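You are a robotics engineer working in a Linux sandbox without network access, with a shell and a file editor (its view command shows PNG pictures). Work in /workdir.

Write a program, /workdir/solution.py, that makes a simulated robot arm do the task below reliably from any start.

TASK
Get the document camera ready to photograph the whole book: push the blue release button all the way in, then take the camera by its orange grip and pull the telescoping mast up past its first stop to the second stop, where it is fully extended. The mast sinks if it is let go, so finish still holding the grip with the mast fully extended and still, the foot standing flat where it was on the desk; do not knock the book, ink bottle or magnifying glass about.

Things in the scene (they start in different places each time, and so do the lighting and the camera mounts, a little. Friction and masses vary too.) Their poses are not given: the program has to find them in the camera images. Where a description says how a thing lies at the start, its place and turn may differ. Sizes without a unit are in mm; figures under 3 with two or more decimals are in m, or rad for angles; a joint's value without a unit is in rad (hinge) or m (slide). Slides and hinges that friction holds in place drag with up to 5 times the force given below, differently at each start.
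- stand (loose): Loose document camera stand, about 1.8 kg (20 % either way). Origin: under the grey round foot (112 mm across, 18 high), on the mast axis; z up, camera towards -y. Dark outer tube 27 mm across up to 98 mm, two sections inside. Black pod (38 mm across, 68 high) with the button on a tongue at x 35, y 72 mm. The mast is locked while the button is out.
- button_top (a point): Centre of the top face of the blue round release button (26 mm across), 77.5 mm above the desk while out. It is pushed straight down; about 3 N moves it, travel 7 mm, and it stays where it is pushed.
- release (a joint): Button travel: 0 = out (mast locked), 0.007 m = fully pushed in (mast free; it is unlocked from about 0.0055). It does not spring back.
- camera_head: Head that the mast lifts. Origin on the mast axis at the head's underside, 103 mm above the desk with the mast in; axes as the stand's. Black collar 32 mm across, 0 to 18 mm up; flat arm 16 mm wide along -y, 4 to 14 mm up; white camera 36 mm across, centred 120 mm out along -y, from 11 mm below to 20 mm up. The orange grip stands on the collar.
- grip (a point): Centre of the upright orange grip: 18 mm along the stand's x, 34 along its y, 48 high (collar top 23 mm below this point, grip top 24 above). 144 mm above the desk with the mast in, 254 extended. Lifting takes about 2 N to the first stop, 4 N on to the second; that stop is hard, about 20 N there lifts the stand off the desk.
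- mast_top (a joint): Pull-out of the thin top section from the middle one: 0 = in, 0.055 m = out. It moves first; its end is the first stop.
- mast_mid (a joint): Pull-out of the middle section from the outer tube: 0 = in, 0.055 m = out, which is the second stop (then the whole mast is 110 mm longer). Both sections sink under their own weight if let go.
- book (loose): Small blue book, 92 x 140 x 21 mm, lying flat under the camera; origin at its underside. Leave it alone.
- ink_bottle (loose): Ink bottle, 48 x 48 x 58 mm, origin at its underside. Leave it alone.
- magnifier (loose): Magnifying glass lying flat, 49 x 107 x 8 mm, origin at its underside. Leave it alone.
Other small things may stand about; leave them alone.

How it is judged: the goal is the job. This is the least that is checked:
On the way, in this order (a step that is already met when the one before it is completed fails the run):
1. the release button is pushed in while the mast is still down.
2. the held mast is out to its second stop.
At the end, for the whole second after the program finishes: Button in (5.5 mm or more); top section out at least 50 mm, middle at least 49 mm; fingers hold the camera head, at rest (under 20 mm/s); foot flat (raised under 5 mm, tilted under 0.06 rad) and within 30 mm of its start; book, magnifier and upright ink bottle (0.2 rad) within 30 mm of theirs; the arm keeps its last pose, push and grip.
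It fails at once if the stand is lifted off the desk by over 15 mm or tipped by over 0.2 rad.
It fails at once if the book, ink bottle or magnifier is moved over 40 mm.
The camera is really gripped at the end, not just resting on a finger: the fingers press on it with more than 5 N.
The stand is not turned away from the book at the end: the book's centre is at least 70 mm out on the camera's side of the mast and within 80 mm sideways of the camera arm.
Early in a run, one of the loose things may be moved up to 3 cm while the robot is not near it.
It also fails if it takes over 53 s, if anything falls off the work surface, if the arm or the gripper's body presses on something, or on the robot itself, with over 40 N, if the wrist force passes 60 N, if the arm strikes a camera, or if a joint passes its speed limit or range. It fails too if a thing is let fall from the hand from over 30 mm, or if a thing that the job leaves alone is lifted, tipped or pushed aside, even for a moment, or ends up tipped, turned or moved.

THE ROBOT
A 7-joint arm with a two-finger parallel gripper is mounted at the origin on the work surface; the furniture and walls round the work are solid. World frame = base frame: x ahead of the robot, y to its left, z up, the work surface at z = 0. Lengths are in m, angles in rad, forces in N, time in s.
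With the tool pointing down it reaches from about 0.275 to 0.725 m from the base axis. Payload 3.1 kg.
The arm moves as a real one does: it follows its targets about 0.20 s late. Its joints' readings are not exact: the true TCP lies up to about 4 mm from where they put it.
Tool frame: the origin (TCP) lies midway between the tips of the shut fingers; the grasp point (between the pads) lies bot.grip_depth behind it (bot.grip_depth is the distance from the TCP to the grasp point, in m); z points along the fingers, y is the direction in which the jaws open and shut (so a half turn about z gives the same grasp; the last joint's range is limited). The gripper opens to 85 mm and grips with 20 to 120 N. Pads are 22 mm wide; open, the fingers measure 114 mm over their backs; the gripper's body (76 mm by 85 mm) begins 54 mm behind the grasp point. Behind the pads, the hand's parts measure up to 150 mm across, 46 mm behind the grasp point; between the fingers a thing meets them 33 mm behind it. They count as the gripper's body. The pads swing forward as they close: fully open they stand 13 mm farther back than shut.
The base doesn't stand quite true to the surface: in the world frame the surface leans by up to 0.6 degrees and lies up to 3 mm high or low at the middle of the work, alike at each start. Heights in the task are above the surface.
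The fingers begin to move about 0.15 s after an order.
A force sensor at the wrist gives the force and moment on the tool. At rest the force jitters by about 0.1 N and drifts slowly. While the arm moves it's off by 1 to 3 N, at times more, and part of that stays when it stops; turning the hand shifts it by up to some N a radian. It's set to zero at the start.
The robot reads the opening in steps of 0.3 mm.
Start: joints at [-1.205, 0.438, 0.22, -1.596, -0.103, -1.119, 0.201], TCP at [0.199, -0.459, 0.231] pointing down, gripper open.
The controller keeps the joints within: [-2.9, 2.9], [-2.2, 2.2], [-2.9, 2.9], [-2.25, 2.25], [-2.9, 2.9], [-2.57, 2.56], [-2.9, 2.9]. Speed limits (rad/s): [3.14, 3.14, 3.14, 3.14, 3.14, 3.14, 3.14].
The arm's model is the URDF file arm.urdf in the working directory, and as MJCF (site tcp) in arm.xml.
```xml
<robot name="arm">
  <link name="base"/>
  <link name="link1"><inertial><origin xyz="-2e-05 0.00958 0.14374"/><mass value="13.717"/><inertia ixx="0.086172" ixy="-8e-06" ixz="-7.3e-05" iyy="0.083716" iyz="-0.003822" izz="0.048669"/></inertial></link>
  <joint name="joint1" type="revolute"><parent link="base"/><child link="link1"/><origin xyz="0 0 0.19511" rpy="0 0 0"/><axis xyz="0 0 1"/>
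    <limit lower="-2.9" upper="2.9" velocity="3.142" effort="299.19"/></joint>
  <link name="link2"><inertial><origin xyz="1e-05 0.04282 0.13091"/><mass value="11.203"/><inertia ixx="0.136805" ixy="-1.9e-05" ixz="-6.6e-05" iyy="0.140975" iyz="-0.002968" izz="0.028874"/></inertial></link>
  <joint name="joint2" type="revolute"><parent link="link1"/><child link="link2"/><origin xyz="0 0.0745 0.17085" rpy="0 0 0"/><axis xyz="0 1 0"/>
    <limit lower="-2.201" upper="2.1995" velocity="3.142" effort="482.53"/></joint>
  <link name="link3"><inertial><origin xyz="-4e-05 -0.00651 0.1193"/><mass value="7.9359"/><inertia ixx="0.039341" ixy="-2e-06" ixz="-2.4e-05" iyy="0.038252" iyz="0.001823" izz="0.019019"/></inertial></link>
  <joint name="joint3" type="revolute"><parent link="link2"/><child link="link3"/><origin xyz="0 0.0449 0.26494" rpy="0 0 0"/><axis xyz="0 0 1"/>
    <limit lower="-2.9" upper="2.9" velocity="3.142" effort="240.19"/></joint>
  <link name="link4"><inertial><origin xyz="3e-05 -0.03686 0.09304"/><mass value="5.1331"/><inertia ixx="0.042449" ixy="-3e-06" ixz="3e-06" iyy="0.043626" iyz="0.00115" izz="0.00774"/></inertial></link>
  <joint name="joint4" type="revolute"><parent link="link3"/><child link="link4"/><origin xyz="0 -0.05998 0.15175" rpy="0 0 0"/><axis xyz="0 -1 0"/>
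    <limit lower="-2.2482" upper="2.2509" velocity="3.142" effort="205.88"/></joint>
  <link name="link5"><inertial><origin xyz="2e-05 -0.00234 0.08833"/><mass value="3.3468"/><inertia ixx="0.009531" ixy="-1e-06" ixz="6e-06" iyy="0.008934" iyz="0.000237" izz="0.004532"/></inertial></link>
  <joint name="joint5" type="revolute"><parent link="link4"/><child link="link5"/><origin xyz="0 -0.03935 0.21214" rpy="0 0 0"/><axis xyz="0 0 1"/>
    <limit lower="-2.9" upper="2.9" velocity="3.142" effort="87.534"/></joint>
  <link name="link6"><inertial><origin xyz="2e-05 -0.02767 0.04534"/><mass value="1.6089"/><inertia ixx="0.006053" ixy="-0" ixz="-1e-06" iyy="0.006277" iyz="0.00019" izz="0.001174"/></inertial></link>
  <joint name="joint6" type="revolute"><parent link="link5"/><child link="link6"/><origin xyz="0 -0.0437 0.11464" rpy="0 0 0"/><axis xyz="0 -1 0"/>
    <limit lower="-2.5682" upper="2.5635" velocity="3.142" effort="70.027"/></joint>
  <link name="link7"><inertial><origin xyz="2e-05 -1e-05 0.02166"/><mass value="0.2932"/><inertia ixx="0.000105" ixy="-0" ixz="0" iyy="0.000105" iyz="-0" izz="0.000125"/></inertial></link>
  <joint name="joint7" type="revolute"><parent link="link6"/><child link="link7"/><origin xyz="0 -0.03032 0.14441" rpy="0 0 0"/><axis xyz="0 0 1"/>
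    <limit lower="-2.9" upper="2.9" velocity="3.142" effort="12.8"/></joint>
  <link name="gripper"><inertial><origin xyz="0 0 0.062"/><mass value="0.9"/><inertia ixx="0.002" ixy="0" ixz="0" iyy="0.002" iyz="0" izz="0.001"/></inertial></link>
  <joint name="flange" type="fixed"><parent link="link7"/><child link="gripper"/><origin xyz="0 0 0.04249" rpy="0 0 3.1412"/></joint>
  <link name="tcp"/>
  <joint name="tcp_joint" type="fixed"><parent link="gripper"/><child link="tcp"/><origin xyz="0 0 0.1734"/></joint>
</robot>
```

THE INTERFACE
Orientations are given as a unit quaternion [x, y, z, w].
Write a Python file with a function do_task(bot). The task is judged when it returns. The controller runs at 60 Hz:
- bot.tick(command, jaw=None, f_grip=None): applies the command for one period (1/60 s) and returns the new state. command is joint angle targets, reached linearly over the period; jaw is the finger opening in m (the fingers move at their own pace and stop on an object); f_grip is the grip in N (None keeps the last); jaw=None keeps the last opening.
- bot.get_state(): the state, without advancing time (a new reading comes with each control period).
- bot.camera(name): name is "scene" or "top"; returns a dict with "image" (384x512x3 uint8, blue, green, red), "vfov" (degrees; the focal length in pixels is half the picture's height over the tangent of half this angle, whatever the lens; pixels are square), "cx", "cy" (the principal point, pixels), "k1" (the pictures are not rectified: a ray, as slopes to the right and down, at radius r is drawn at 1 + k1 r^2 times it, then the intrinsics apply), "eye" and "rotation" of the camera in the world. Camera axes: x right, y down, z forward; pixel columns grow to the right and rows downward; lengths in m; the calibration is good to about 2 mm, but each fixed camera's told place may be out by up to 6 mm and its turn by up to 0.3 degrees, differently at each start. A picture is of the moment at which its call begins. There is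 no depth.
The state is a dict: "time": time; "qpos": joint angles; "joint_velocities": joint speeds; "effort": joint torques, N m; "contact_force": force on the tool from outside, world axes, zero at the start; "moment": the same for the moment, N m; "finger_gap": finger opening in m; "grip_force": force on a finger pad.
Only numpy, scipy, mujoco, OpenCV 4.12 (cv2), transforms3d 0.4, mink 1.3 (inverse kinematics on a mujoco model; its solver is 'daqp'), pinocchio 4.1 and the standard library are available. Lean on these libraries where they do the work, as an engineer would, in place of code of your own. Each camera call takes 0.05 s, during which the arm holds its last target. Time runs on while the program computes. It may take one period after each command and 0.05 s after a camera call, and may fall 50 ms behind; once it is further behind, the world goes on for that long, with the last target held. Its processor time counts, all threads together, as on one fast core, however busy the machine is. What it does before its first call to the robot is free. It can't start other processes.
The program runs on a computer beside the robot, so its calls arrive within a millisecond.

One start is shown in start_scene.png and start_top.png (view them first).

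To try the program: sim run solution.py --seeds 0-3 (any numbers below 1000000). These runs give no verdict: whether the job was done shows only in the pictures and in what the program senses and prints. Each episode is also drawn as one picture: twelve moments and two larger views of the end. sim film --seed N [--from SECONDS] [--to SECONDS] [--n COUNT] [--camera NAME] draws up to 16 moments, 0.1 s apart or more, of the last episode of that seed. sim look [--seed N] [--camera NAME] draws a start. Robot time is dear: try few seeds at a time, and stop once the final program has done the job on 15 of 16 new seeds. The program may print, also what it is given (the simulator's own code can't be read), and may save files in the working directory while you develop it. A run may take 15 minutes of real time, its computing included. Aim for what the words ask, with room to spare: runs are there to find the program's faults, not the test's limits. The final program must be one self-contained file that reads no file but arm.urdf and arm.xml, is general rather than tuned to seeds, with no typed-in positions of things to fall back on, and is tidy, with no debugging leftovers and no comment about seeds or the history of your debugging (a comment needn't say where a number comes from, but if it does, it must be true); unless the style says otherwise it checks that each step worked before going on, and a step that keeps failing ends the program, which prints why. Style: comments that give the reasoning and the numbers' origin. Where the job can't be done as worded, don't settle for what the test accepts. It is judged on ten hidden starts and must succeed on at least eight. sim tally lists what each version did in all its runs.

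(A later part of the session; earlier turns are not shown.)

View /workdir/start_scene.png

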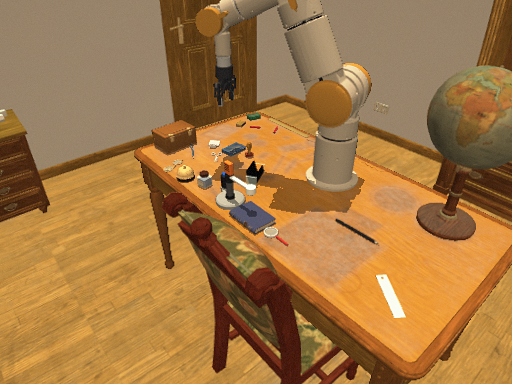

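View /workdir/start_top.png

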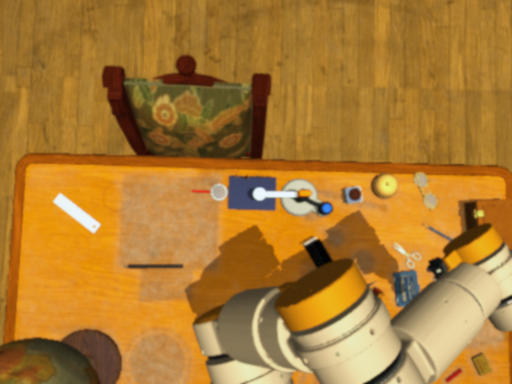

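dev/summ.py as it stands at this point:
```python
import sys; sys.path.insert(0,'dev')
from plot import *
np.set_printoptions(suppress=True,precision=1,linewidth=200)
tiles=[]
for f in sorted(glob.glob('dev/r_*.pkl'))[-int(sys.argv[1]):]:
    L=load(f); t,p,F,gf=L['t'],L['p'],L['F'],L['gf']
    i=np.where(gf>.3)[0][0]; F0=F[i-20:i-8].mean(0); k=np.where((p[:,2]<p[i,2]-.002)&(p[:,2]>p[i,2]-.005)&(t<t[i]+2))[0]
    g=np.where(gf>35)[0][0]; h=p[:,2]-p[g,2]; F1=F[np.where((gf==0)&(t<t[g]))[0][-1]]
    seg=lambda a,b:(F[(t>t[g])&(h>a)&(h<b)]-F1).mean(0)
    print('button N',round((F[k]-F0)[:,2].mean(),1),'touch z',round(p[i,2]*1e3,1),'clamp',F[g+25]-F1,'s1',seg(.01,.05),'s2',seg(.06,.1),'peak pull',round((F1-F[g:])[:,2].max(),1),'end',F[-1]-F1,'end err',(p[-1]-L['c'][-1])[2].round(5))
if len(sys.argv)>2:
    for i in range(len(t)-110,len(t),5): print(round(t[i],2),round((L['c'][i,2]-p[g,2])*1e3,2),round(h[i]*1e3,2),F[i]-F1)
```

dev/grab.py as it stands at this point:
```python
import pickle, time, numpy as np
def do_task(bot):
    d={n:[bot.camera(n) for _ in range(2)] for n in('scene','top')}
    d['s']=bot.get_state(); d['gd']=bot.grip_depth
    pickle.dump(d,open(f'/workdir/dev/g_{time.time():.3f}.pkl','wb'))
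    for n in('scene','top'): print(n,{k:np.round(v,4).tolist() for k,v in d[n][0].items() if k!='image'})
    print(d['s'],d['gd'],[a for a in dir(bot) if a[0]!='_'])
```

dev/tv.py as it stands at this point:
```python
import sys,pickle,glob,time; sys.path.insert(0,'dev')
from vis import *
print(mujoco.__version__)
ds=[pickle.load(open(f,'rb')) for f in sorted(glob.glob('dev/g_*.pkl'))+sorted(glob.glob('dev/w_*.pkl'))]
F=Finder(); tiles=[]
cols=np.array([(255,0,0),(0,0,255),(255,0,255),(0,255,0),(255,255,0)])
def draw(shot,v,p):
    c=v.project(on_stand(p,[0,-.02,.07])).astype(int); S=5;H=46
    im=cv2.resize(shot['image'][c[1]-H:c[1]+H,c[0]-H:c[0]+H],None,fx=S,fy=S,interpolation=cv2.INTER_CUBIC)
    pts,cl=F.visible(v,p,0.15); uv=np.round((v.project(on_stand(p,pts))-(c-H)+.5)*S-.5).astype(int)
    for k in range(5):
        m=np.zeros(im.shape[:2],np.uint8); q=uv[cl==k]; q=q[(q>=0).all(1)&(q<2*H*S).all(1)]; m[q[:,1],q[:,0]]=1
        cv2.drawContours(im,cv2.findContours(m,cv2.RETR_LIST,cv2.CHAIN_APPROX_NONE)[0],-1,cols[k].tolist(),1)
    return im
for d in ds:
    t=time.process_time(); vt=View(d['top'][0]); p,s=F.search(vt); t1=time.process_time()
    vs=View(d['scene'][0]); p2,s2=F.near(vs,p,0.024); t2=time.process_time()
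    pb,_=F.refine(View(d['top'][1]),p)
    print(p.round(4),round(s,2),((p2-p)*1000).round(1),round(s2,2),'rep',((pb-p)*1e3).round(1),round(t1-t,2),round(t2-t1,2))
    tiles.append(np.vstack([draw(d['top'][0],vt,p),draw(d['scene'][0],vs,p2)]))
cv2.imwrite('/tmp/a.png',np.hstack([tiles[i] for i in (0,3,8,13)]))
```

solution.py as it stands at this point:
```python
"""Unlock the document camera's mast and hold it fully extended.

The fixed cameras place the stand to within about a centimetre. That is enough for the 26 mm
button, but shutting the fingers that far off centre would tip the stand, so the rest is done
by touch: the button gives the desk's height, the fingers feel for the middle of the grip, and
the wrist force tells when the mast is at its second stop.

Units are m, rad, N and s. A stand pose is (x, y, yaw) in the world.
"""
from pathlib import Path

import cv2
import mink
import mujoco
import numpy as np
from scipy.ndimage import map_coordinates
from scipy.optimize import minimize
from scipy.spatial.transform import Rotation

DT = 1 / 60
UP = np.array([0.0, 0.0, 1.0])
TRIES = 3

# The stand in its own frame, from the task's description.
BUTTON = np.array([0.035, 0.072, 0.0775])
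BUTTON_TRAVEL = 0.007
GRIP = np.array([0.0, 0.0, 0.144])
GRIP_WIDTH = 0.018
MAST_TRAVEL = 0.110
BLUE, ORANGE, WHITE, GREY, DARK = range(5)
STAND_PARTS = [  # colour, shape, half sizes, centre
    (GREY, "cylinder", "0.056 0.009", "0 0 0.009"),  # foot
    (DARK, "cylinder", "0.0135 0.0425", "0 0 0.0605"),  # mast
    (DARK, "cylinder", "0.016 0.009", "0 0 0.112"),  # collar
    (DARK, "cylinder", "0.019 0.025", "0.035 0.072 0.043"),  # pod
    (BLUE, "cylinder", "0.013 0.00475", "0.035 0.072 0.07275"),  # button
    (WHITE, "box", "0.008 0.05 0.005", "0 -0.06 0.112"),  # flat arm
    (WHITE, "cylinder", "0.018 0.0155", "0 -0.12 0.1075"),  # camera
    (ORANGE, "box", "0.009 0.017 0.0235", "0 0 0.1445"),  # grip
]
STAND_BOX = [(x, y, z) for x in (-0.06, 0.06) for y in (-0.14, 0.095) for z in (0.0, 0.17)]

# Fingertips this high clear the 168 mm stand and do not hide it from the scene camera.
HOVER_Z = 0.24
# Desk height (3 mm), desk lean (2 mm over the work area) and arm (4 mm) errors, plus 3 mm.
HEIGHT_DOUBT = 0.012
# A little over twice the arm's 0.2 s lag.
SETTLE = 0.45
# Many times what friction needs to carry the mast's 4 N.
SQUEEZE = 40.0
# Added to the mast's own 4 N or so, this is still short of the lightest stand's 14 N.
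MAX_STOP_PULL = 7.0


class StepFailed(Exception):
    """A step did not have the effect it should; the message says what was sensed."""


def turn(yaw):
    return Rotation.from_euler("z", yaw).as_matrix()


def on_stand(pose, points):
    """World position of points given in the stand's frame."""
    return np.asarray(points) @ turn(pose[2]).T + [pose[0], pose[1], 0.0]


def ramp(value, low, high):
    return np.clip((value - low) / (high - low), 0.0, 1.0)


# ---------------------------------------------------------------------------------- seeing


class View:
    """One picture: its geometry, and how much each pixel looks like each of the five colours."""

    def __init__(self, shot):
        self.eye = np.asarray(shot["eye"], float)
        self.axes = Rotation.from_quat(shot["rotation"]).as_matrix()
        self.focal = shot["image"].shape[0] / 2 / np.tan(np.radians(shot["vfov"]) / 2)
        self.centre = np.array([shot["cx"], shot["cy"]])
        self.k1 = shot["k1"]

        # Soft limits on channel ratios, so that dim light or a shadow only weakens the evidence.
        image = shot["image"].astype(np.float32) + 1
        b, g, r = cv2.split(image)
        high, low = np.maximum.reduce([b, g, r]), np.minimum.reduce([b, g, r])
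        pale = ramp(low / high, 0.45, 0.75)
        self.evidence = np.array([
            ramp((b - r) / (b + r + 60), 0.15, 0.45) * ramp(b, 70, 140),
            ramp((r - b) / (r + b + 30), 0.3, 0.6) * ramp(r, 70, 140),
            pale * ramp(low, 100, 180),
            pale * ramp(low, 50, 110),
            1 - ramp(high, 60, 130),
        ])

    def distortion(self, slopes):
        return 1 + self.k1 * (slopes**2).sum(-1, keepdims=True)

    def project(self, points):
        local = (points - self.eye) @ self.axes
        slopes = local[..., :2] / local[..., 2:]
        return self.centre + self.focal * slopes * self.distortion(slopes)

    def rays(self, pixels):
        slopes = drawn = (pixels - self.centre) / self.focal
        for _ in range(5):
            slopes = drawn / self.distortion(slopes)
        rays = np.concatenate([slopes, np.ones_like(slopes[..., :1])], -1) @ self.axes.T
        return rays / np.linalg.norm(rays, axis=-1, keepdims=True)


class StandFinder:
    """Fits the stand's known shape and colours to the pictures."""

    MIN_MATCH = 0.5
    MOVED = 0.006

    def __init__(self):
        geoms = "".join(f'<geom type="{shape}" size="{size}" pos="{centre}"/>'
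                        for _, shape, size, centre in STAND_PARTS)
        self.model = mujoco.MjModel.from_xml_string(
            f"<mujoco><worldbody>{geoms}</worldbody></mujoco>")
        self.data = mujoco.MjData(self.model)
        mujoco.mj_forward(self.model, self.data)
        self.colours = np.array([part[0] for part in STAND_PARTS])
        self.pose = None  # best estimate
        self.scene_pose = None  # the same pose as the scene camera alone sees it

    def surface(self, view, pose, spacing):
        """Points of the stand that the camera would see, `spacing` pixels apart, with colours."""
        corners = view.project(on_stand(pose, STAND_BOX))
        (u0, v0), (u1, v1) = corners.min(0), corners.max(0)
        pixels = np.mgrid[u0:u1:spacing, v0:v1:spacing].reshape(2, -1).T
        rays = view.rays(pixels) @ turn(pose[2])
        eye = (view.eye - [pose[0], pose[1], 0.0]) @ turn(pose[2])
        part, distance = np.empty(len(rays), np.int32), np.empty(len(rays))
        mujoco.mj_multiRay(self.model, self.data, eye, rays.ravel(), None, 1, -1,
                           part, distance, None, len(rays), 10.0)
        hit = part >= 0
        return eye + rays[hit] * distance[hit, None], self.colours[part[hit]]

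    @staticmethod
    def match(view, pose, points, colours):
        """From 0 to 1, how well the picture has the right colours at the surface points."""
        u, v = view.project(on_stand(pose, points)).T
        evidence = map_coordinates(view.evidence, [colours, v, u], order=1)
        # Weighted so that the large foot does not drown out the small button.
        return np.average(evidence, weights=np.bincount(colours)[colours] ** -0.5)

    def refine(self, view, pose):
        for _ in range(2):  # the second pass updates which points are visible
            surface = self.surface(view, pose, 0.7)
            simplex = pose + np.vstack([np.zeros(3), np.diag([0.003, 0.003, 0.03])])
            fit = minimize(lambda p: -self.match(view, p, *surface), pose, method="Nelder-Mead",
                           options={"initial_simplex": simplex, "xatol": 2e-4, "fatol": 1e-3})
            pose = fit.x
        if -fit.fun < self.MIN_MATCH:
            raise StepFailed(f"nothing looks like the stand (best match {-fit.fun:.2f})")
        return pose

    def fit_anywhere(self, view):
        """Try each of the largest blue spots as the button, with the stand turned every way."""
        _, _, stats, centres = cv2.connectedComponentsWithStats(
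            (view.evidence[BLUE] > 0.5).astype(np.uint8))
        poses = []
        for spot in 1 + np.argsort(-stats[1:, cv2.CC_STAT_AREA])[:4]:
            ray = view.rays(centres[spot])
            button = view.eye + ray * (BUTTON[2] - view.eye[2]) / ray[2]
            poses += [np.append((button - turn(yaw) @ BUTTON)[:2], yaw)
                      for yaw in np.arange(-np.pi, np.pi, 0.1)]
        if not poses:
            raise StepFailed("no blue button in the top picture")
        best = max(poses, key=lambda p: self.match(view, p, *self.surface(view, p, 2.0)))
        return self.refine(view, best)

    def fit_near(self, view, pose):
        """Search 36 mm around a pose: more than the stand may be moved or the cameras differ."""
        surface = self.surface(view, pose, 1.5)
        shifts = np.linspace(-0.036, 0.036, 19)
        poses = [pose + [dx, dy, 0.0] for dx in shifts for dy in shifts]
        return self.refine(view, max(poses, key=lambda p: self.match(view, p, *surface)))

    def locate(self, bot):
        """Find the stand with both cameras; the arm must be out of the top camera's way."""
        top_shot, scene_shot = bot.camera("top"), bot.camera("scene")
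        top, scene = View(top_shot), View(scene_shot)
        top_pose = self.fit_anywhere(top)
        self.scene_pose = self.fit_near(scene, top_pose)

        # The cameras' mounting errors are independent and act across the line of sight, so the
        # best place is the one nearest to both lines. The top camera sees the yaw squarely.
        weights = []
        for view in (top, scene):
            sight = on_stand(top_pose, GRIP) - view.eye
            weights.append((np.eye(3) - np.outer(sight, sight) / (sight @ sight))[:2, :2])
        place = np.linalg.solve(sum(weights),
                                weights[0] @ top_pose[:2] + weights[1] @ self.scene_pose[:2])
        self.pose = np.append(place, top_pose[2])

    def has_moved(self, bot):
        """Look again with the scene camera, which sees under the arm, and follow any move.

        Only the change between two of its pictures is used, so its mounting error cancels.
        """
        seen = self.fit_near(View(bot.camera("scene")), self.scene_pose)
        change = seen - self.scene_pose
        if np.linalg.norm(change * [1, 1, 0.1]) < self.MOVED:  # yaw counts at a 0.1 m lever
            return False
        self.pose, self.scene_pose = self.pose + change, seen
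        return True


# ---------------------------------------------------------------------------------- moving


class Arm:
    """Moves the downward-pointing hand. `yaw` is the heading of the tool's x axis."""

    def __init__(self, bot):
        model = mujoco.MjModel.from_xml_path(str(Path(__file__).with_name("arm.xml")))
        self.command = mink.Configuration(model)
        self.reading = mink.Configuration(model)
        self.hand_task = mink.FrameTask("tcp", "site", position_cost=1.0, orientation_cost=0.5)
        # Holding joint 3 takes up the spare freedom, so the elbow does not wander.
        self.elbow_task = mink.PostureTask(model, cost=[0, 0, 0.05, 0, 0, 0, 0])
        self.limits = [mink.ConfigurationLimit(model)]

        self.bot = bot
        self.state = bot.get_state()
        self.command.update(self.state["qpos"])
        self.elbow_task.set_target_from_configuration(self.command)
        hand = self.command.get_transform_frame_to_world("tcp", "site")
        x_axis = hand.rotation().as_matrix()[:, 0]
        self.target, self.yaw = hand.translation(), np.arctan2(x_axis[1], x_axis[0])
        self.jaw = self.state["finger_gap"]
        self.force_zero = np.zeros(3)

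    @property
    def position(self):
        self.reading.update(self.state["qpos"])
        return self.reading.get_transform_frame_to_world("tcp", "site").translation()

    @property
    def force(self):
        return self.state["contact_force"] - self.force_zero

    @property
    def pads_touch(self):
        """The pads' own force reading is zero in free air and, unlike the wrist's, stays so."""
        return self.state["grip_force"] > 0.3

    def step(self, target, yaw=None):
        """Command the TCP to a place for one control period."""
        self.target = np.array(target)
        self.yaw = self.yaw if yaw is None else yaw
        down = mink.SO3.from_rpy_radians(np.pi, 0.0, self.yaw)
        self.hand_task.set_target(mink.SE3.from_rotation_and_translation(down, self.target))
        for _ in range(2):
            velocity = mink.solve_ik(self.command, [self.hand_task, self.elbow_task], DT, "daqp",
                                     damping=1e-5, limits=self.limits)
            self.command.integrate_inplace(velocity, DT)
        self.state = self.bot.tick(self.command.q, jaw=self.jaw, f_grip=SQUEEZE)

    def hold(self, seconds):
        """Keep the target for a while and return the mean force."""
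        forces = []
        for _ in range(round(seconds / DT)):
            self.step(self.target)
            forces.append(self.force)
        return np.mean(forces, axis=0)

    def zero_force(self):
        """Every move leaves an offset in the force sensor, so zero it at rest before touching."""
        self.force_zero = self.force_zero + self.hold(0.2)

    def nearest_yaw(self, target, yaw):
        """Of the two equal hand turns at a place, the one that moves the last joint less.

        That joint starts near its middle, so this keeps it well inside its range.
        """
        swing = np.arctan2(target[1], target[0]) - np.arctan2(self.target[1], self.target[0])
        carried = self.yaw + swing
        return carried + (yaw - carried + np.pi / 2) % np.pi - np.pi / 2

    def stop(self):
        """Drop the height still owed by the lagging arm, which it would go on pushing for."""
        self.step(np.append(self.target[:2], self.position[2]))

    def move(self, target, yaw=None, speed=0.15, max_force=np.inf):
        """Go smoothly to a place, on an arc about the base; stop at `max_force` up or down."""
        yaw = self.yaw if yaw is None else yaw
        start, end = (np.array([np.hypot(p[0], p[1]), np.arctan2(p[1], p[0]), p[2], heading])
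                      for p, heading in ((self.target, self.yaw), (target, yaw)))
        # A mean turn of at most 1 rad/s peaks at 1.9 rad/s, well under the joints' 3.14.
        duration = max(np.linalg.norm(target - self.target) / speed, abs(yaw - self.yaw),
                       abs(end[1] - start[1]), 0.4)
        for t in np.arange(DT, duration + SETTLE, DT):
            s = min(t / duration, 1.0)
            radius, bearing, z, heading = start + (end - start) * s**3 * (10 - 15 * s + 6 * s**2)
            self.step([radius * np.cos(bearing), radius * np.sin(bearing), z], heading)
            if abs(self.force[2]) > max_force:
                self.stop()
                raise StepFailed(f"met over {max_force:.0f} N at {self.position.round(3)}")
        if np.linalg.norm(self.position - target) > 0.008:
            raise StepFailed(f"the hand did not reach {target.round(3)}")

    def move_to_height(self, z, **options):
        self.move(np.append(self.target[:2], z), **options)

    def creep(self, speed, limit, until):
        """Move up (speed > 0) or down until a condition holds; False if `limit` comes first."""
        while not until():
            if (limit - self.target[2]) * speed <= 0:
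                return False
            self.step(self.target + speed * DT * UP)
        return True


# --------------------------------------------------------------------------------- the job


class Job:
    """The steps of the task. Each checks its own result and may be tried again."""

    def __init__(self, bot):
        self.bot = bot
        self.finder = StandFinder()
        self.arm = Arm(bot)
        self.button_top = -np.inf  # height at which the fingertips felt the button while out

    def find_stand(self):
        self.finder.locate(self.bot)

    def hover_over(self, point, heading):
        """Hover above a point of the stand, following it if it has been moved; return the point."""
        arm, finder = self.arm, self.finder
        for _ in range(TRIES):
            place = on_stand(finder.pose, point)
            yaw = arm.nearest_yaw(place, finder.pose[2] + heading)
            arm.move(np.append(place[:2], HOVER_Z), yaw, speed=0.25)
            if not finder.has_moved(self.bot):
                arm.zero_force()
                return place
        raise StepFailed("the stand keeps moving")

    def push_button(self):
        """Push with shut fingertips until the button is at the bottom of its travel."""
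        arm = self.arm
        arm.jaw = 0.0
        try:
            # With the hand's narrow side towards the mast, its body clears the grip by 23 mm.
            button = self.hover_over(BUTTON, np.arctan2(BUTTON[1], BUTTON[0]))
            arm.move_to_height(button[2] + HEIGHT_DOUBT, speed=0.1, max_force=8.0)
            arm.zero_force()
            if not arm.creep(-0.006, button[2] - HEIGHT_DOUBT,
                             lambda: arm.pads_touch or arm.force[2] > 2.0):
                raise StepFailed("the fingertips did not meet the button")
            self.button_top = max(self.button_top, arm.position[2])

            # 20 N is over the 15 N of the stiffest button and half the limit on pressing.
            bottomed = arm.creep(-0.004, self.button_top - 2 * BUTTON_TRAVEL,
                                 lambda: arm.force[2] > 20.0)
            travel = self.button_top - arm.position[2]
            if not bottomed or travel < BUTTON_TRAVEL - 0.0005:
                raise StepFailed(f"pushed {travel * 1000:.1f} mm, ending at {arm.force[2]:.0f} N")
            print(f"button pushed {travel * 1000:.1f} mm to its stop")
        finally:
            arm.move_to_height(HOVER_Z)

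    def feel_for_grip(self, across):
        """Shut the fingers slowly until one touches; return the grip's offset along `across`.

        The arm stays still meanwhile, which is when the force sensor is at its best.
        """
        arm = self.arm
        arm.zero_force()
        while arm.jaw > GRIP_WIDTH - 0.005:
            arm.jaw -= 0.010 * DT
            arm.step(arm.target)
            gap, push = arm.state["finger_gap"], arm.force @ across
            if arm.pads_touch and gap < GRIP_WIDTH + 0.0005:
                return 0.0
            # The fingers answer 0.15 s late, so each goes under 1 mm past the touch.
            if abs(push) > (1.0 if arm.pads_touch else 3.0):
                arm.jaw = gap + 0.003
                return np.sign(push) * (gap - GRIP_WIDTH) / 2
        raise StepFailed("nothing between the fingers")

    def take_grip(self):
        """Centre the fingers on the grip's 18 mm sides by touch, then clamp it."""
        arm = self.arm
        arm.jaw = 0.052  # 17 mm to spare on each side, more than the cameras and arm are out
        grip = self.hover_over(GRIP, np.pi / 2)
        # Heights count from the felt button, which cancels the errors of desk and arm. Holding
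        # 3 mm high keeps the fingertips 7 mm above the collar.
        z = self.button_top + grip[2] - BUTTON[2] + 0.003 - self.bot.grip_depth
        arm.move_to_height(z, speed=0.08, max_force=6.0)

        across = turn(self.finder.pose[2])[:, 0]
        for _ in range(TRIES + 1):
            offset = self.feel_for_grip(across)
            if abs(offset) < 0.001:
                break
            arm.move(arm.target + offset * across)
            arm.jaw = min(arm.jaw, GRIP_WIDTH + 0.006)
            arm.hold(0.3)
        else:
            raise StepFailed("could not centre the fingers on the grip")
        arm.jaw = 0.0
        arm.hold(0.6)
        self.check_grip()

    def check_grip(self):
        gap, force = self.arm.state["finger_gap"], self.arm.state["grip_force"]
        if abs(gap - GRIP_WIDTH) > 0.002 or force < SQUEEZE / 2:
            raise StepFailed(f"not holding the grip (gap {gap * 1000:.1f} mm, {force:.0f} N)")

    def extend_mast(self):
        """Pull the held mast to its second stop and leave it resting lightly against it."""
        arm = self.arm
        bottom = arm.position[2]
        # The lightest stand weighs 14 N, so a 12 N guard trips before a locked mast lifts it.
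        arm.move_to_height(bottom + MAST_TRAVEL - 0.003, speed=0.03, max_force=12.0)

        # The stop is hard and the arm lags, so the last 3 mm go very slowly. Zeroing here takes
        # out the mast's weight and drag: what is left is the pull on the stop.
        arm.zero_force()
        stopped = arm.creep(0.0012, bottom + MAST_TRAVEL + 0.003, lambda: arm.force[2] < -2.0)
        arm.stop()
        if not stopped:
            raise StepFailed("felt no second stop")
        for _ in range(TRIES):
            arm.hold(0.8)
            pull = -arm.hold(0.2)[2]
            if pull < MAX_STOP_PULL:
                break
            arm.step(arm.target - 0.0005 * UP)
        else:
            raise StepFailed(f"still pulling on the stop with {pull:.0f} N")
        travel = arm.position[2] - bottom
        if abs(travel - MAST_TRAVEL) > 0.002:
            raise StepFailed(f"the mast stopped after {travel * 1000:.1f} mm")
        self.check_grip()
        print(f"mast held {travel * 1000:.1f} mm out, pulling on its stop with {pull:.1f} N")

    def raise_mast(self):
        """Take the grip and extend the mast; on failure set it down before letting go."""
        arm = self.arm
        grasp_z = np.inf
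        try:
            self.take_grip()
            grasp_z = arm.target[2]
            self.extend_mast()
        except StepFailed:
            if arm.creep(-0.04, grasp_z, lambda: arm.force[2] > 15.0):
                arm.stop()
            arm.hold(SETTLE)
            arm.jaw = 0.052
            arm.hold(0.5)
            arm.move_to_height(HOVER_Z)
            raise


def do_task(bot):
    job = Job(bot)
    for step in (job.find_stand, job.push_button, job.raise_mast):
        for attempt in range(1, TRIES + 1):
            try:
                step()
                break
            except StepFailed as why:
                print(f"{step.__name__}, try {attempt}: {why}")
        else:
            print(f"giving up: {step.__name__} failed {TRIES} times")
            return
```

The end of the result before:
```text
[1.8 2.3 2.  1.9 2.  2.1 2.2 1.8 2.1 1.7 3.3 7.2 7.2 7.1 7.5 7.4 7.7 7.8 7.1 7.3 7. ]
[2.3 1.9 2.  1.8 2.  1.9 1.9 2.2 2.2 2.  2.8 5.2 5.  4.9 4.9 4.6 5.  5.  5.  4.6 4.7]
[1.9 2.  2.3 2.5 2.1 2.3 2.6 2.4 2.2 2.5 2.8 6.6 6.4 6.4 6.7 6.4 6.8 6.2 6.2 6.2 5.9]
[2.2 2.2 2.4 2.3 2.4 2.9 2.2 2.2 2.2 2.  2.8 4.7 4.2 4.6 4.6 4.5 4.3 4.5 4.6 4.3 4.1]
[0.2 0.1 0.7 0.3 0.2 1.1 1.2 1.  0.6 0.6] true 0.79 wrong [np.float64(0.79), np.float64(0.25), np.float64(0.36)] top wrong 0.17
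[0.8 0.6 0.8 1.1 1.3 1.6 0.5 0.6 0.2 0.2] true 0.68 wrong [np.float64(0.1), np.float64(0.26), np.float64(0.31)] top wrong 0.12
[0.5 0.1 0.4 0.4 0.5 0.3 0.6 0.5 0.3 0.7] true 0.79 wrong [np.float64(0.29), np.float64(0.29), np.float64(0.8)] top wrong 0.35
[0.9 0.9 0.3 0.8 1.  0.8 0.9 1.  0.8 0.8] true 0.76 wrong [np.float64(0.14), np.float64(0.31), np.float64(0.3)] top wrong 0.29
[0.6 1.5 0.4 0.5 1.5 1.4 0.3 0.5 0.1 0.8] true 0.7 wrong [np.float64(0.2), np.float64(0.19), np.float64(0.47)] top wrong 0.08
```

```bash
cd /workdir; python - <<'E'
s=open('solution.py').read()
def rep(a,b):
    global s
    assert a in s,a
    s=s.replace(a,b)
rep("""        # The lightest stand weighs 14 N, so a 12 N guard trips before a locked mast lifts it.
        arm.move_to_height(bottom + MAST_TRAVEL - 0.003, speed=0.03, max_force=12.0)
""","""        # The top section takes about 2 N, so 10 N there means that the mast is locked. The middle
        # one drags more and differs between starts, so it gets all that the stand's weight allows.
        arm.move_to_height(bottom + MAST_TRAVEL / 2 - 0.005, speed=0.03, max_force=10.0)
        arm.move_to_height(bottom + MAST_TRAVEL - 0.003, speed=0.03, max_force=LIGHTEST_STAND)
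""")
rep("""# Added to the mast's own 4 N or so, this is still short of the lightest stand's 14 N.
MAX_STOP_PULL = 7.0
""","""# Added to the pull that the mast itself takes (4 to 8 N, measured), this leaves the foot down.
MAX_STOP_PULL = 6.0
""")
rep("MAST_TRAVEL = 0.110\n","MAST_TRAVEL = 0.110\nLIGHTEST_STAND = 14.0  # weight of 1.8 kg less 20 %\n")
rep("# Many times what friction needs to carry the mast's 4 N.","# Several times the hardest pull on the mast, so that the pads do not slip.")
rep("""        grasp_z = np.inf
""","""        grasp = None
""")
rep("grasp_z = arm.target[2]","grasp = arm.target")
rep("""            if arm.creep(-0.04, grasp_z, lambda: arm.force[2] > 15.0):
                arm.stop()
            arm.hold(SETTLE)
            arm.jaw = 0.052
""","""            if grasp is not None:
                arm.move(grasp, speed=0.06)
            arm.jaw = OPEN_JAW
""")
rep("        arm.jaw = 0.052  # 17 mm to spare on each side, more than the cameras and arm are out\n","        arm.jaw = OPEN_JAW\n")
rep("# A little over twice","# Leaves 17 mm on each side of the grip for the errors of cameras and arm.\nOPEN_JAW = 0.052\n# A little over twice")
rep("travel < BUTTON_TRAVEL - 0.0005","travel < BUTTON_TRAVEL - 0.001")
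rep("its body clears the grip by 23 mm.","its body passes about 20 mm from the grip.")
rep("# With the hand's narrow side towards the mast,","# With the jaws across the line to the mast,")
rep("its body passes about 20 mm from the grip.","the hand passes some 20 mm from the grip.")
rep("""    MIN_MATCH = 0.5
    MOVED = 0.006
""","""    MIN_MATCH = 0.5  # measured: the stand scores over 0.6, other places mostly under 0.4
    MOVED = 0.006  # the arm's shadow alone shifts a fit by up to about 2 mm
""")
rep('str(Path(__file__).with_name("arm.xml"))','"arm.xml"')
rep("from pathlib import Path\n\n","")
rep("""        # Soft limits on channel ratios, so that dim light or a shadow only weakens the evidence.
        image = shot["image"].astype(np.float32) + 1
        b, g, r = cv2.split(image)
""","""        # Soft limits, chosen by eye, so that dim light or a shadow only weakens the evidence.
        # The desk is orange too: the other four colours are what pins the stand down.
        b, g, r = cv2.split(shot["image"].astype(np.float32) + 1)
""")
rep("the button gives the desk's height","the button gives the true height")
rep("""        if np.linalg.norm(self.position - target) > 0.008:
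""","""        if np.linalg.norm(self.position - target) > 0.008:  # beyond what lag and sticking explain
""")
open('solution.py','w').write(s)
E
cat > dev/faults.py <<'E'
import sys,numpy as np
sys.path.insert(0,'/workdir'); sys.path.insert(0,'/workdir/dev')
import solution as S, logged
def do_task(bot):
    loc=S.StandFinder.locate
    def l(self,b):
        loc(self,b); d=np.array([.02,-.022,.1]); self.pose=self.pose+d+[-.009,-.007,0]; self.scene_pose=self.scene_pose+d
    S.StandFinder.locate=l
    ext=S.Job.extend_mast; n=[0]
    def e(self):
        n[0]+=1
        if n[0]==1:
            self.arm.move_to_height(self.arm.target[2]+.07,speed=.04); raise S.StepFailed('injected')
        ext(self)
    S.Job.extend_mast=e
    logged.do_task(bot)
E
awk 'length>100' solution.py; sim run dev/faults.py --seeds 130; python dev/summ.py 1
```

```text
seed 130: ran (40.13 s, 0.13 s of it while the program computed)
  peaks (forces smoothed over 0.04 s; joint_speed as a share of its limit): {'wrist_N': 24.07, 'joint_speed': 0.77}
  printed:
    fit [ 0.4075 -0.2385  2.949 ] 0.78
    fit [ 0.3983 -0.2468  2.9261] 0.67
    fit [ 0.3989 -0.2461  2.9446] 0.65
    fit [ 0.3973 -0.2487  2.9444] 0.66
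    button pushed 7.4 mm to its stop
    fit [ 0.3995 -0.2457  2.9235] 0.63
    offset -10.2
    offset 0.0
    raise_mast, try 1: injected
    fit [ 0.4002 -0.2461  2.9277] 0.64
    offset -11.4
    offset 0.0
    mast held 110.0 mm out, pulling on its stop with 3.2 N
    final F [-1.8 -0.2 -7.1] t 38.8
seed 130 drawn, picture: /workdir/pics/film_22_130.png
1 run
button N 2.3 touch z 79.0 clamp [0.1 0.4 0.8] s1 [ 0.3 -1.  -1.7] s2 [-1.5 -1.8 -3. ] peak pull 7.8 end [-1.8 -0.1 -7.6] end err -0.0
```

```bash
cd /workdir; python - <<'E'
s=open('solution.py').read()
a=s.index("        # A mean turn of"); b=s.index("        for t in np.arange(DT, duration")
s=s[:a]+"""        # The first joint makes the swing and the last the rest of the turn. A mean of 1 rad/s
        # peaks at 1.9 rad/s, well under their limit of 3.14.
        swing = end[1] - start[1]
        duration = max(np.linalg.norm(target - self.target) / speed,
                       abs(swing), abs(yaw - self.yaw - swing), 0.4)
"""+s[b:]
s=s.replace("MIN_MATCH = 0.5 ","MIN_MATCH = 0.45 ")
open('solution.py','w').write(s)
E
cat solution.py | sed -n 185,420p; sim run solution.py --seeds 2000-2003
```

```text

    def locate(self, bot):
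        """Find the stand with both cameras; the arm must be out of the top camera's way."""
        top_shot, scene_shot = bot.camera("top"), bot.camera("scene")
        top, scene = View(top_shot), View(scene_shot)
        top_pose = self.fit_anywhere(top)
        self.scene_pose = self.fit_near(scene, top_pose)

        # The cameras' mounting errors are independent and act across the line of sight, so the
        # best place is the one nearest to both lines. The top camera sees the yaw squarely.
        weights = []
        for view in (top, scene):
            sight = on_stand(top_pose, GRIP) - view.eye
            weights.append((np.eye(3) - np.outer(sight, sight) / (sight @ sight))[:2, :2])
        place = np.linalg.solve(sum(weights),
                                weights[0] @ top_pose[:2] + weights[1] @ self.scene_pose[:2])
        self.pose = np.append(place, top_pose[2])

    def has_moved(self, bot):
        """Look again with the scene camera, which sees under the arm, and follow any move.

        Only the change between two of its pictures is used, so its mounting error cancels.
        """
        seen = self.fit_near(View(bot.camera("scene")), self.scene_pose)
        change = seen - self.scene_pose
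        if np.linalg.norm(change * [1, 1, 0.1]) < self.MOVED:  # yaw counts at a 0.1 m lever
            return False
        self.pose, self.scene_pose = self.pose + change, seen
        return True


# ---------------------------------------------------------------------------------- moving


class Arm:
    """Moves the downward-pointing hand. `yaw` is the heading of the tool's x axis."""

    def __init__(self, bot):
        model = mujoco.MjModel.from_xml_path("arm.xml")
        self.command = mink.Configuration(model)
        self.reading = mink.Configuration(model)
        self.hand_task = mink.FrameTask("tcp", "site", position_cost=1.0, orientation_cost=0.5)
        # Holding joint 3 takes up the spare freedom, so the elbow does not wander.
        self.elbow_task = mink.PostureTask(model, cost=[0, 0, 0.05, 0, 0, 0, 0])
        self.limits = [mink.ConfigurationLimit(model)]

        self.bot = bot
        self.state = bot.get_state()
        self.command.update(self.state["qpos"])
        self.elbow_task.set_target_from_configuration(self.command)
        hand = self.command.get_transform_frame_to_world("tcp", "site")
        x_axis = hand.rotation().as_matrix()[:, 0]
        self.target, self.yaw = hand.translation(), np.arctan2(x_axis[1], x_axis[0])
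        self.jaw = self.state["finger_gap"]
        self.force_zero = np.zeros(3)

    @property
    def position(self):
        self.reading.update(self.state["qpos"])
        return self.reading.get_transform_frame_to_world("tcp", "site").translation()

    @property
    def force(self):
        return self.state["contact_force"] - self.force_zero

    @property
    def pads_touch(self):
        """The pads' own force reading is zero in free air and, unlike the wrist's, stays so."""
        return self.state["grip_force"] > 0.3

    def step(self, target, yaw=None):
        """Command the TCP to a place for one control period."""
        self.target = np.array(target)
        self.yaw = self.yaw if yaw is None else yaw
        down = mink.SO3.from_rpy_radians(np.pi, 0.0, self.yaw)
        self.hand_task.set_target(mink.SE3.from_rotation_and_translation(down, self.target))
        for _ in range(2):
            velocity = mink.solve_ik(self.command, [self.hand_task, self.elbow_task], DT, "daqp",
                                     damping=1e-5, limits=self.limits)
            self.command.integrate_inplace(velocity, DT)
        self.state = self.bot.tick(self.command.q, jaw=self.jaw, f_grip=SQUEEZE)

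    def hold(self, seconds):
        """Keep the target for a while and return the mean force."""
        forces = []
        for _ in range(round(seconds / DT)):
            self.step(self.target)
            forces.append(self.force)
        return np.mean(forces, axis=0)

    def zero_force(self):
        """Every move leaves an offset in the force sensor, so zero it at rest before touching."""
        self.force_zero = self.force_zero + self.hold(0.2)

    def nearest_yaw(self, target, yaw):
        """Of the two equal hand turns at a place, the one that moves the last joint less.

        That joint starts near its middle, so this keeps it well inside its range.
        """
        swing = np.arctan2(target[1], target[0]) - np.arctan2(self.target[1], self.target[0])
        carried = self.yaw + swing
        return carried + (yaw - carried + np.pi / 2) % np.pi - np.pi / 2

    def stop(self):
        """Drop the height still owed by the lagging arm, which it would go on pushing for."""
        self.step(np.append(self.target[:2], self.position[2]))

    def move(self, target, yaw=None, speed=0.15, max_force=np.inf):
        """Go smoothly to a place, on an arc about the base; stop at `max_force` up or down."""
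        yaw = self.yaw if yaw is None else yaw
        start, end = (np.array([np.hypot(p[0], p[1]), np.arctan2(p[1], p[0]), p[2], heading])
                      for p, heading in ((self.target, self.yaw), (target, yaw)))
        # The first joint makes the swing and the last the rest of the turn. A mean of 1 rad/s
        # peaks at 1.9 rad/s, well under their limit of 3.14.
        swing = end[1] - start[1]
        duration = max(np.linalg.norm(target - self.target) / speed,
                       abs(swing), abs(yaw - self.yaw - swing), 0.4)
        for t in np.arange(DT, duration + SETTLE, DT):
            s = min(t / duration, 1.0)
            radius, bearing, z, heading = start + (end - start) * s**3 * (10 - 15 * s + 6 * s**2)
            self.step([radius * np.cos(bearing), radius * np.sin(bearing), z], heading)
            if abs(self.force[2]) > max_force:
                self.stop()
                raise StepFailed(f"met over {max_force:.0f} N at {self.position.round(3)}")
        if np.linalg.norm(self.position - target) > 0.008:  # beyond what lag and sticking explain
            raise StepFailed(f"the hand did not reach {target.round(3)}")

    def move_to_height(self, z, **options):
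        self.move(np.append(self.target[:2], z), **options)

    def creep(self, speed, limit, until):
        """Move up (speed > 0) or down until a condition holds; False if `limit` comes first."""
        while not until():
            if (limit - self.target[2]) * speed <= 0:
                return False
            self.step(self.target + speed * DT * UP)
        return True


# --------------------------------------------------------------------------------- the job


class Job:
    """The steps of the task. Each checks its own result and may be tried again."""

    def __init__(self, bot):
        self.bot = bot
        self.finder = StandFinder()
        self.arm = Arm(bot)
        self.button_top = -np.inf  # height at which the fingertips felt the button while out

    def find_stand(self):
        self.finder.locate(self.bot)

    def hover_over(self, point, heading):
        """Hover above a point of the stand, following it if it has been moved; return the point."""
        arm, finder = self.arm, self.finder
        for _ in range(TRIES):
            place = on_stand(finder.pose, point)
            yaw = arm.nearest_yaw(place, finder.pose[2] + heading)
            arm.move(np.append(place[:2], HOVER_Z), yaw, speed=0.25)
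            if not finder.has_moved(self.bot):
                arm.zero_force()
                return place
        raise StepFailed("the stand keeps moving")

    def push_button(self):
        """Push with shut fingertips until the button is at the bottom of its travel."""
        arm = self.arm
        arm.jaw = 0.0
        try:
            # With the jaws across the line to the mast, the hand passes some 20 mm from the grip.
            button = self.hover_over(BUTTON, np.arctan2(BUTTON[1], BUTTON[0]))
            arm.move_to_height(button[2] + HEIGHT_DOUBT, speed=0.1, max_force=8.0)
            arm.zero_force()
            if not arm.creep(-0.006, button[2] - HEIGHT_DOUBT,
                             lambda: arm.pads_touch or arm.force[2] > 2.0):
                raise StepFailed("the fingertips did not meet the button")
            self.button_top = max(self.button_top, arm.position[2])

            # 20 N is over the 15 N of the stiffest button and half the limit on pressing.
            bottomed = arm.creep(-0.004, self.button_top - 2 * BUTTON_TRAVEL,
                                 lambda: arm.force[2] > 20.0)
            travel = self.button_top - arm.position[2]
            if not bottomed or travel < BUTTON_TRAVEL - 0.001:
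                raise StepFailed(f"pushed {travel * 1000:.1f} mm, ending at {arm.force[2]:.0f} N")
            print(f"button pushed {travel * 1000:.1f} mm to its stop")
        finally:
            arm.move_to_height(HOVER_Z)

    def feel_for_grip(self, across):
        """Shut the fingers slowly until one touches; return the grip's offset along `across`.

        The arm stays still meanwhile, which is when the force sensor is at its best.
        """
        arm = self.arm
        arm.zero_force()
        while arm.jaw > GRIP_WIDTH - 0.005:
            arm.jaw -= 0.010 * DT
            arm.step(arm.target)
            gap, push = arm.state["finger_gap"], arm.force @ across
            if arm.pads_touch and gap < GRIP_WIDTH + 0.0005:
                return 0.0
            # The fingers answer 0.15 s late, so each goes under 1 mm past the touch.
            if abs(push) > (1.0 if arm.pads_touch else 3.0):
                arm.jaw = gap + 0.003
                return np.sign(push) * (gap - GRIP_WIDTH) / 2
        raise StepFailed("nothing between the fingers")

    def take_grip(self):
        """Centre the fingers on the grip's 18 mm sides by touch, then clamp it."""
        arm = self.arm
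        arm.jaw = OPEN_JAW
        grip = self.hover_over(GRIP, np.pi / 2)
        # Heights count from the felt button, which cancels the errors of desk and arm. Holding
        # 3 mm high keeps the fingertips 7 mm above the collar.
        z = self.button_top + grip[2] - BUTTON[2] + 0.003 - self.bot.grip_depth
        arm.move_to_height(z, speed=0.08, max_force=6.0)

        across = turn(self.finder.pose[2])[:, 0]
        for _ in range(TRIES + 1):
            offset = self.feel_for_grip(across)
            if abs(offset) < 0.001:
                break
            arm.move(arm.target + offset * across)
            arm.jaw = min(arm.jaw, GRIP_WIDTH + 0.006)
            arm.hold(0.3)
        else:
            raise StepFailed("could not centre the fingers on the grip")
        arm.jaw = 0.0
        arm.hold(0.6)
        self.check_grip()

    def check_grip(self):
        gap, force = self.arm.state["finger_gap"], self.arm.state["grip_force"]
        if abs(gap - GRIP_WIDTH) > 0.002 or force < SQUEEZE / 2:
seed 2000: ran (27.12 s, 0.13 s of it while the program computed)
  peaks (forces smoothed over 0.04 s; joint_speed as a share of its limit): {'wrist_N': 25.05, 'joint_speed': 0.57}
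  printed:
    button pushed 7.6 mm to its stop
    mast held 110.1 mm out, pulling on its stop with 3.2 N
seed 2001: ran (28.51 s, 0.16 s of it while the program computed)
  peaks (forces smoothed over 0.04 s; joint_speed as a share of its limit): {'wrist_N': 24.78, 'joint_speed': 0.47}
  printed:
    button pushed 7.0 mm to its stop
    mast held 110.1 mm out, pulling on its stop with 3.1 N
seed 2002: ran (30.36 s, 0.21 s of it while the program computed)
  peaks (forces smoothed over 0.04 s; joint_speed as a share of its limit): {'wrist_N': 25.67, 'joint_speed': 0.48}
  printed:
    button pushed 7.1 mm to its stop
    mast held 110.0 mm out, pulling on its stop with 3.7 N
seed 2003: ran (29.26 s, 0.14 s of it while the program computed)
  peaks (forces smoothed over 0.04 s; joint_speed as a share of its limit): {'wrist_N': 24.93, 'joint_speed': 0.47}
  printed:
    button pushed 7.4 mm to its stop
    mast held 110.0 mm out, pulling on its stop with 3.2 N
seed 2000 drawn, picture: /workdir/pics/film_26_2000.png
seed 2001 drawn, picture: /workdir/pics/film_26_2001.png
seed 2002 drawn, picture: /workdir/pics/film_26_2002.png
seed 2003 drawn, picture: /workdir/pics/film_26_2003.png
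4 run
```

```bash
cd /workdir; sim run solution.py --seeds 2004-2009 | grep -v drawn; sim run solution.py --seeds 2010-2015| grep -v drawn; python - <<'E'
import cv2,glob,numpy as np
t=[]
for s in range(2000,2016):
    im=cv2.imread(glob.glob(f'pics/film_*_{s}.png')[0])
    a=cv2.resize(im[70:160,100:220],(240,180),interpolation=cv2.INTER_CUBIC); a=np.vstack([np.zeros((60,240,3),np.uint8),a])
    e=im[675+80:675+320,800:1040]
    x=np.hstack([a,e]); cv2.putText(x,f'{s} start | end',(5,30),0,.7,(255,255,255),2); t.append(x)
cv2.imwrite('/tmp/a.png',np.vstack([np.hstack(t[i:i+4]) for i in range(0,16,4)]))
E
```

View /tmp/a.png

```text
seed 2004: ran (31.03 s, 0.28 s of it while the program computed)
  peaks (forces smoothed over 0.04 s; joint_speed as a share of its limit): {'wrist_N': 23.88, 'joint_speed': 0.43}
  printed:
    button pushed 7.2 mm to its stop
    mast held 110.1 mm out, pulling on its stop with 2.9 N
seed 2005: ran (28.76 s, 0.14 s of it while the program computed)
  peaks (forces smoothed over 0.04 s; joint_speed as a share of its limit): {'wrist_N': 25.68, 'joint_speed': 0.57}
  printed:
    button pushed 6.8 mm to its stop
    mast held 110.0 mm out, pulling on its stop with 2.6 N
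seed 2006: ran (29.64 s, 0.21 s of it while the program computed)
  peaks (forces smoothed over 0.04 s; joint_speed as a share of its limit): {'wrist_N': 24.42, 'joint_speed': 0.45}
  printed:
    button pushed 7.6 mm to its stop
    mast held 110.1 mm out, pulling on its stop with 2.5 N
seed 2007: ran (26.92 s, 0.13 s of it while the program computed)
  peaks (forces smoothed over 0.04 s; joint_speed as a share of its limit): {'wrist_N': 24.87, 'joint_speed': 0.57}
  printed:
    button pushed 7.4 mm to its stop
    mast held 110.1 mm out, pulling on its stop with 3.1 N
seed 2008: ran (28.87 s, 0.29 s of it while the program computed)
  peaks (forces smoothed over 0.04 s; joint_speed as a share of its limit): {'wrist_N': 25.34, 'joint_speed': 0.53}
  printed:
    button pushed 7.7 mm to its stop
    mast held 110.0 mm out, pulling on its stop with 2.6 N
seed 2009: ran (29.92 s, 0.11 s of it while the program computed)
  peaks (forces smoothed over 0.04 s; joint_speed as a share of its limit): {'wrist_N': 24.77, 'joint_speed': 0.46}
  printed:
    button pushed 7.5 mm to its stop
    mast held 110.1 mm out, pulling on its stop with 3.1 N
6 run
seed 2010: ran (29.58 s, 0.08 s of it while the program computed)
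  peaks (forces smoothed over 0.04 s; joint_speed as a share of its limit): {'wrist_N': 25.42, 'joint_speed': 0.48}
  printed:
    button pushed 7.3 mm to its stop
    mast held 110.0 mm out, pulling on its stop with 3.1 N
seed 2011: ran (26.85 s, 0.13 s of it while the program computed)
  peaks (forces smoothed over 0.04 s; joint_speed as a share of its limit): {'wrist_N': 24.12, 'joint_speed': 0.49}
  printed:
    button pushed 6.9 mm to its stop
    mast held 110.1 mm out, pulling on its stop with 2.9 N
seed 2012: ran (28.09 s, 0.19 s of it while the program computed)
  peaks (forces smoothed over 0.04 s; joint_speed as a share of its limit): {'wrist_N': 24.83, 'joint_speed': 0.56}
  printed:
    button pushed 7.8 mm to its stop
    mast held 110.1 mm out, pulling on its stop with 2.9 N
seed 2013: ran (28.67 s, 0.25 s of it while the program computed)
  peaks (forces smoothed over 0.04 s; joint_speed as a share of its limit): {'wrist_N': 25.29, 'joint_speed': 0.48}
  printed:
    button pushed 7.5 mm to its stop
    mast held 110.1 mm out, pulling on its stop with 3.0 N
seed 2014: ran (28.83 s, 0.12 s of it while the program computed)
  peaks (forces smoothed over 0.04 s; joint_speed as a share of its limit): {'wrist_N': 23.93, 'joint_speed': 0.45}
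  printed:
    button pushed 7.4 mm to its stop
    mast held 110.1 mm out, pulling on its stop with 2.4 N
seed 2015: ran (27.08 s, 0.1 s of it while the program computed)
  peaks (forces smoothed over 0.04 s; joint_speed as a share of its limit): {'wrist_N': 25.27, 'joint_speed': 0.57}
  printed:
    button pushed 6.9 mm to its stop
    mast held 110.1 mm out, pulling on its stop with 3.4 N
6 run
```

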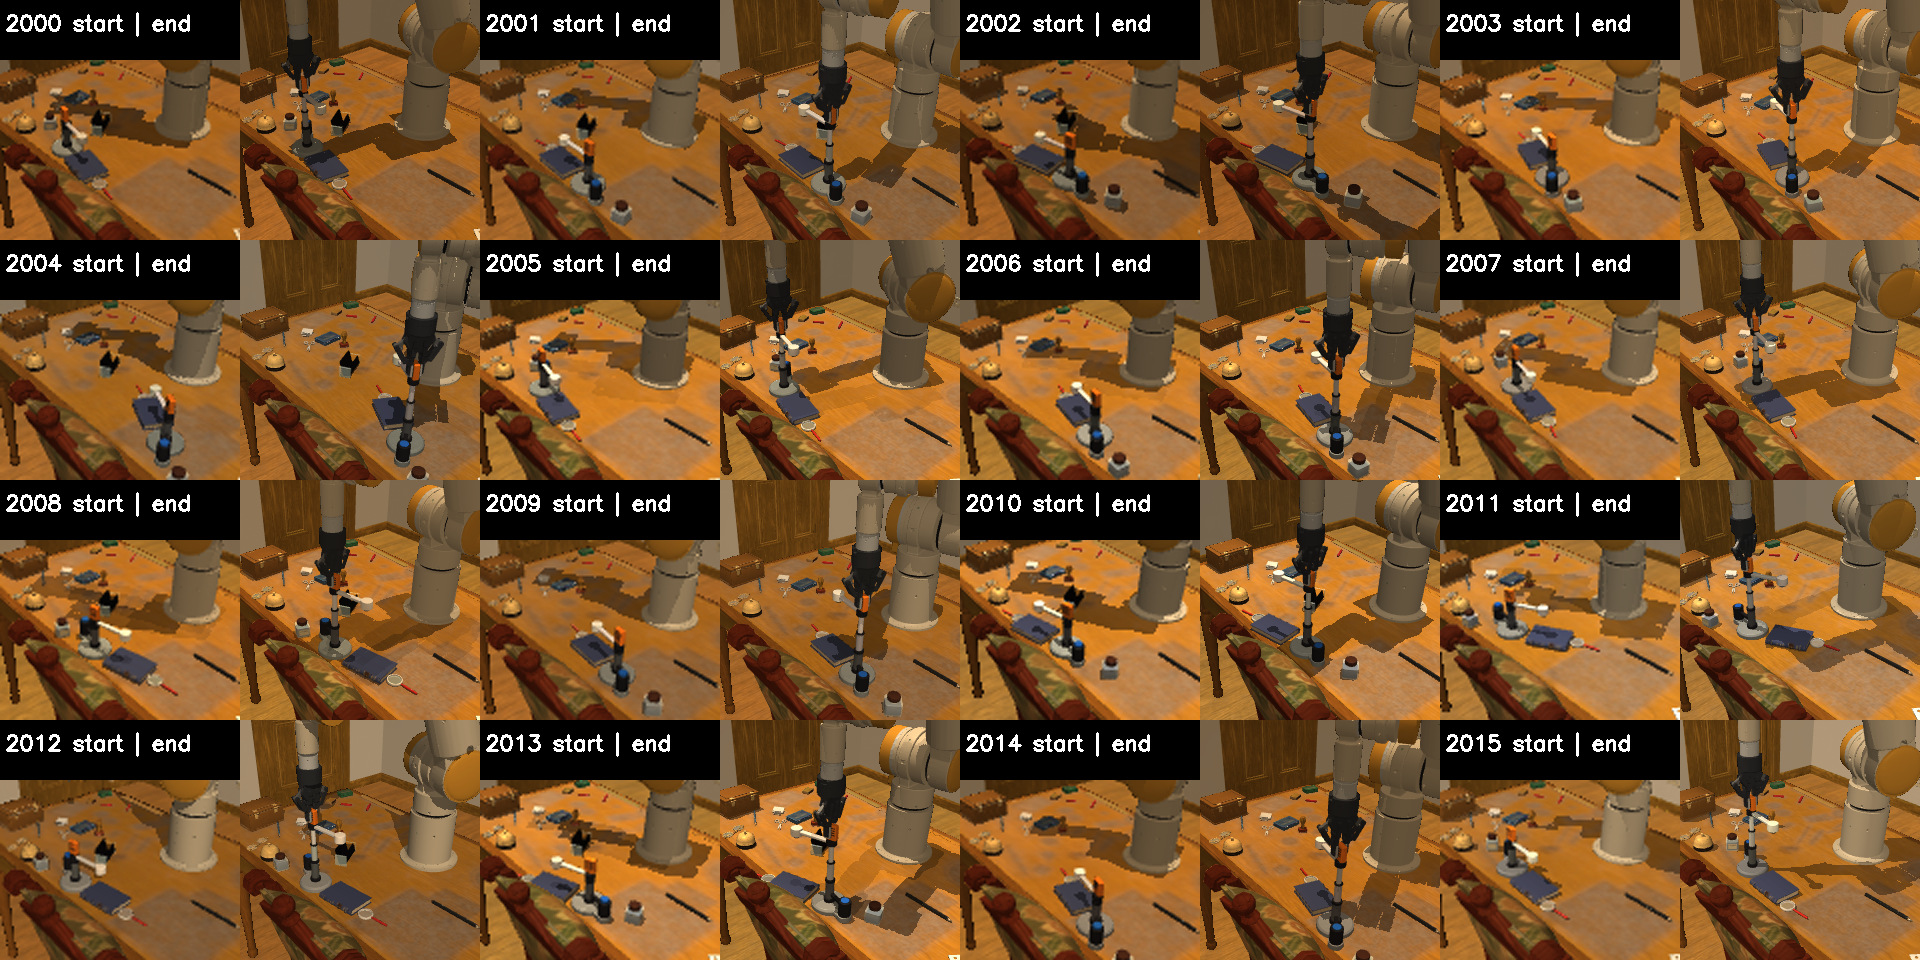

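```bash
cd /workdir; sim tally; rm -rf dev __pycache__; sed -n '420,$p' solution.py; ls
```

```text
version 1, dev/grab.py: 8 runs, on seeds 0-7; peak wrist force 0 N, highest fall 0 mm, largest shift of a thing to be left alone 0 mm
version 2, dev/watch.py: 8 runs, on seeds 8-15; peak wrist force 0 N, highest fall 0 mm, largest shift of a thing to be left alone 0 mm
version 3, dev/logged.py: 1 runs, on seeds 1; peak wrist force 25 N, highest fall 0 mm, largest shift of a thing to be left alone 1 mm
version 4, dev/logged.py: 4 runs, on seeds 111,117,129,132; peak wrist force 26 N, highest fall 0 mm, largest shift of a thing to be left alone 1 mm
version 5, dev/faults.py: 1 runs, on seeds 130; peak wrist force 24 N, highest fall 0 mm, largest shift of a thing to be left alone 1 mm
version 6, solution.py as it stands: 16 runs, on seeds 2000-2015; peak wrist force 26 N, highest fall 0 mm, largest shift of a thing to be left alone 1 mm
        if abs(gap - GRIP_WIDTH) > 0.002 or force < SQUEEZE / 2:
            raise StepFailed(f"not holding the grip (gap {gap * 1000:.1f} mm, {force:.0f} N)")

    def extend_mast(self):
        """Pull the held mast to its second stop and leave it resting lightly against it."""
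        arm = self.arm
        bottom = arm.position[2]
        # The top section takes about 2 N, so 10 N there means that the mast is locked. The middle
        # one drags more and differs between starts, so it gets all that the stand's weight allows.
        arm.move_to_height(bottom + MAST_TRAVEL / 2 - 0.005, speed=0.03, max_force=10.0)
        arm.move_to_height(bottom + MAST_TRAVEL - 0.003, speed=0.03, max_force=LIGHTEST_STAND)

        # The stop is hard and the arm lags, so the last 3 mm go very slowly. Zeroing here takes
        # out the mast's weight and drag: what is left is the pull on the stop.
        arm.zero_force()
        stopped = arm.creep(0.0012, bottom + MAST_TRAVEL + 0.003, lambda: arm.force[2] < -2.0)
        arm.stop()
        if not stopped:
            raise StepFailed("felt no second stop")
        for _ in range(TRIES):
            arm.hold(0.8)
            pull = -arm.hold(0.2)[2]
            if pull < MAX_STOP_PULL:
                break
            arm.step(arm.target - 0.0005 * UP)
        else:
            raise StepFailed(f"still pulling on the stop with {pull:.0f} N")
        travel = arm.position[2] - bottom
        if abs(travel - MAST_TRAVEL) > 0.002:
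            raise StepFailed(f"the mast stopped after {travel * 1000:.1f} mm")
        self.check_grip()
        print(f"mast held {travel * 1000:.1f} mm out, pulling on its stop with {pull:.1f} N")

    def raise_mast(self):
        """Take the grip and extend the mast; on failure set it down before letting go."""
        arm = self.arm
        grasp = None
        try:
            self.take_grip()
            grasp = arm.target
            self.extend_mast()
        except StepFailed:
            if grasp is not None:
                arm.move(grasp, speed=0.06)
            arm.jaw = OPEN_JAW
            arm.hold(0.5)
            arm.move_to_height(HOVER_Z)
            raise


def do_task(bot):
    job = Job(bot)
    for step in (job.find_stand, job.push_button, job.raise_mast):
        for attempt in range(1, TRIES + 1):
            try:
                step()
                break
            except StepFailed as why:
                print(f"{step.__name__}, try {attempt}: {why}")
        else:
            print(f"giving up: {step.__name__} failed {TRIES} times")
            return
arm.urdf
arm.xml
pics
solution.py
start_scene.png
start_top.png
```

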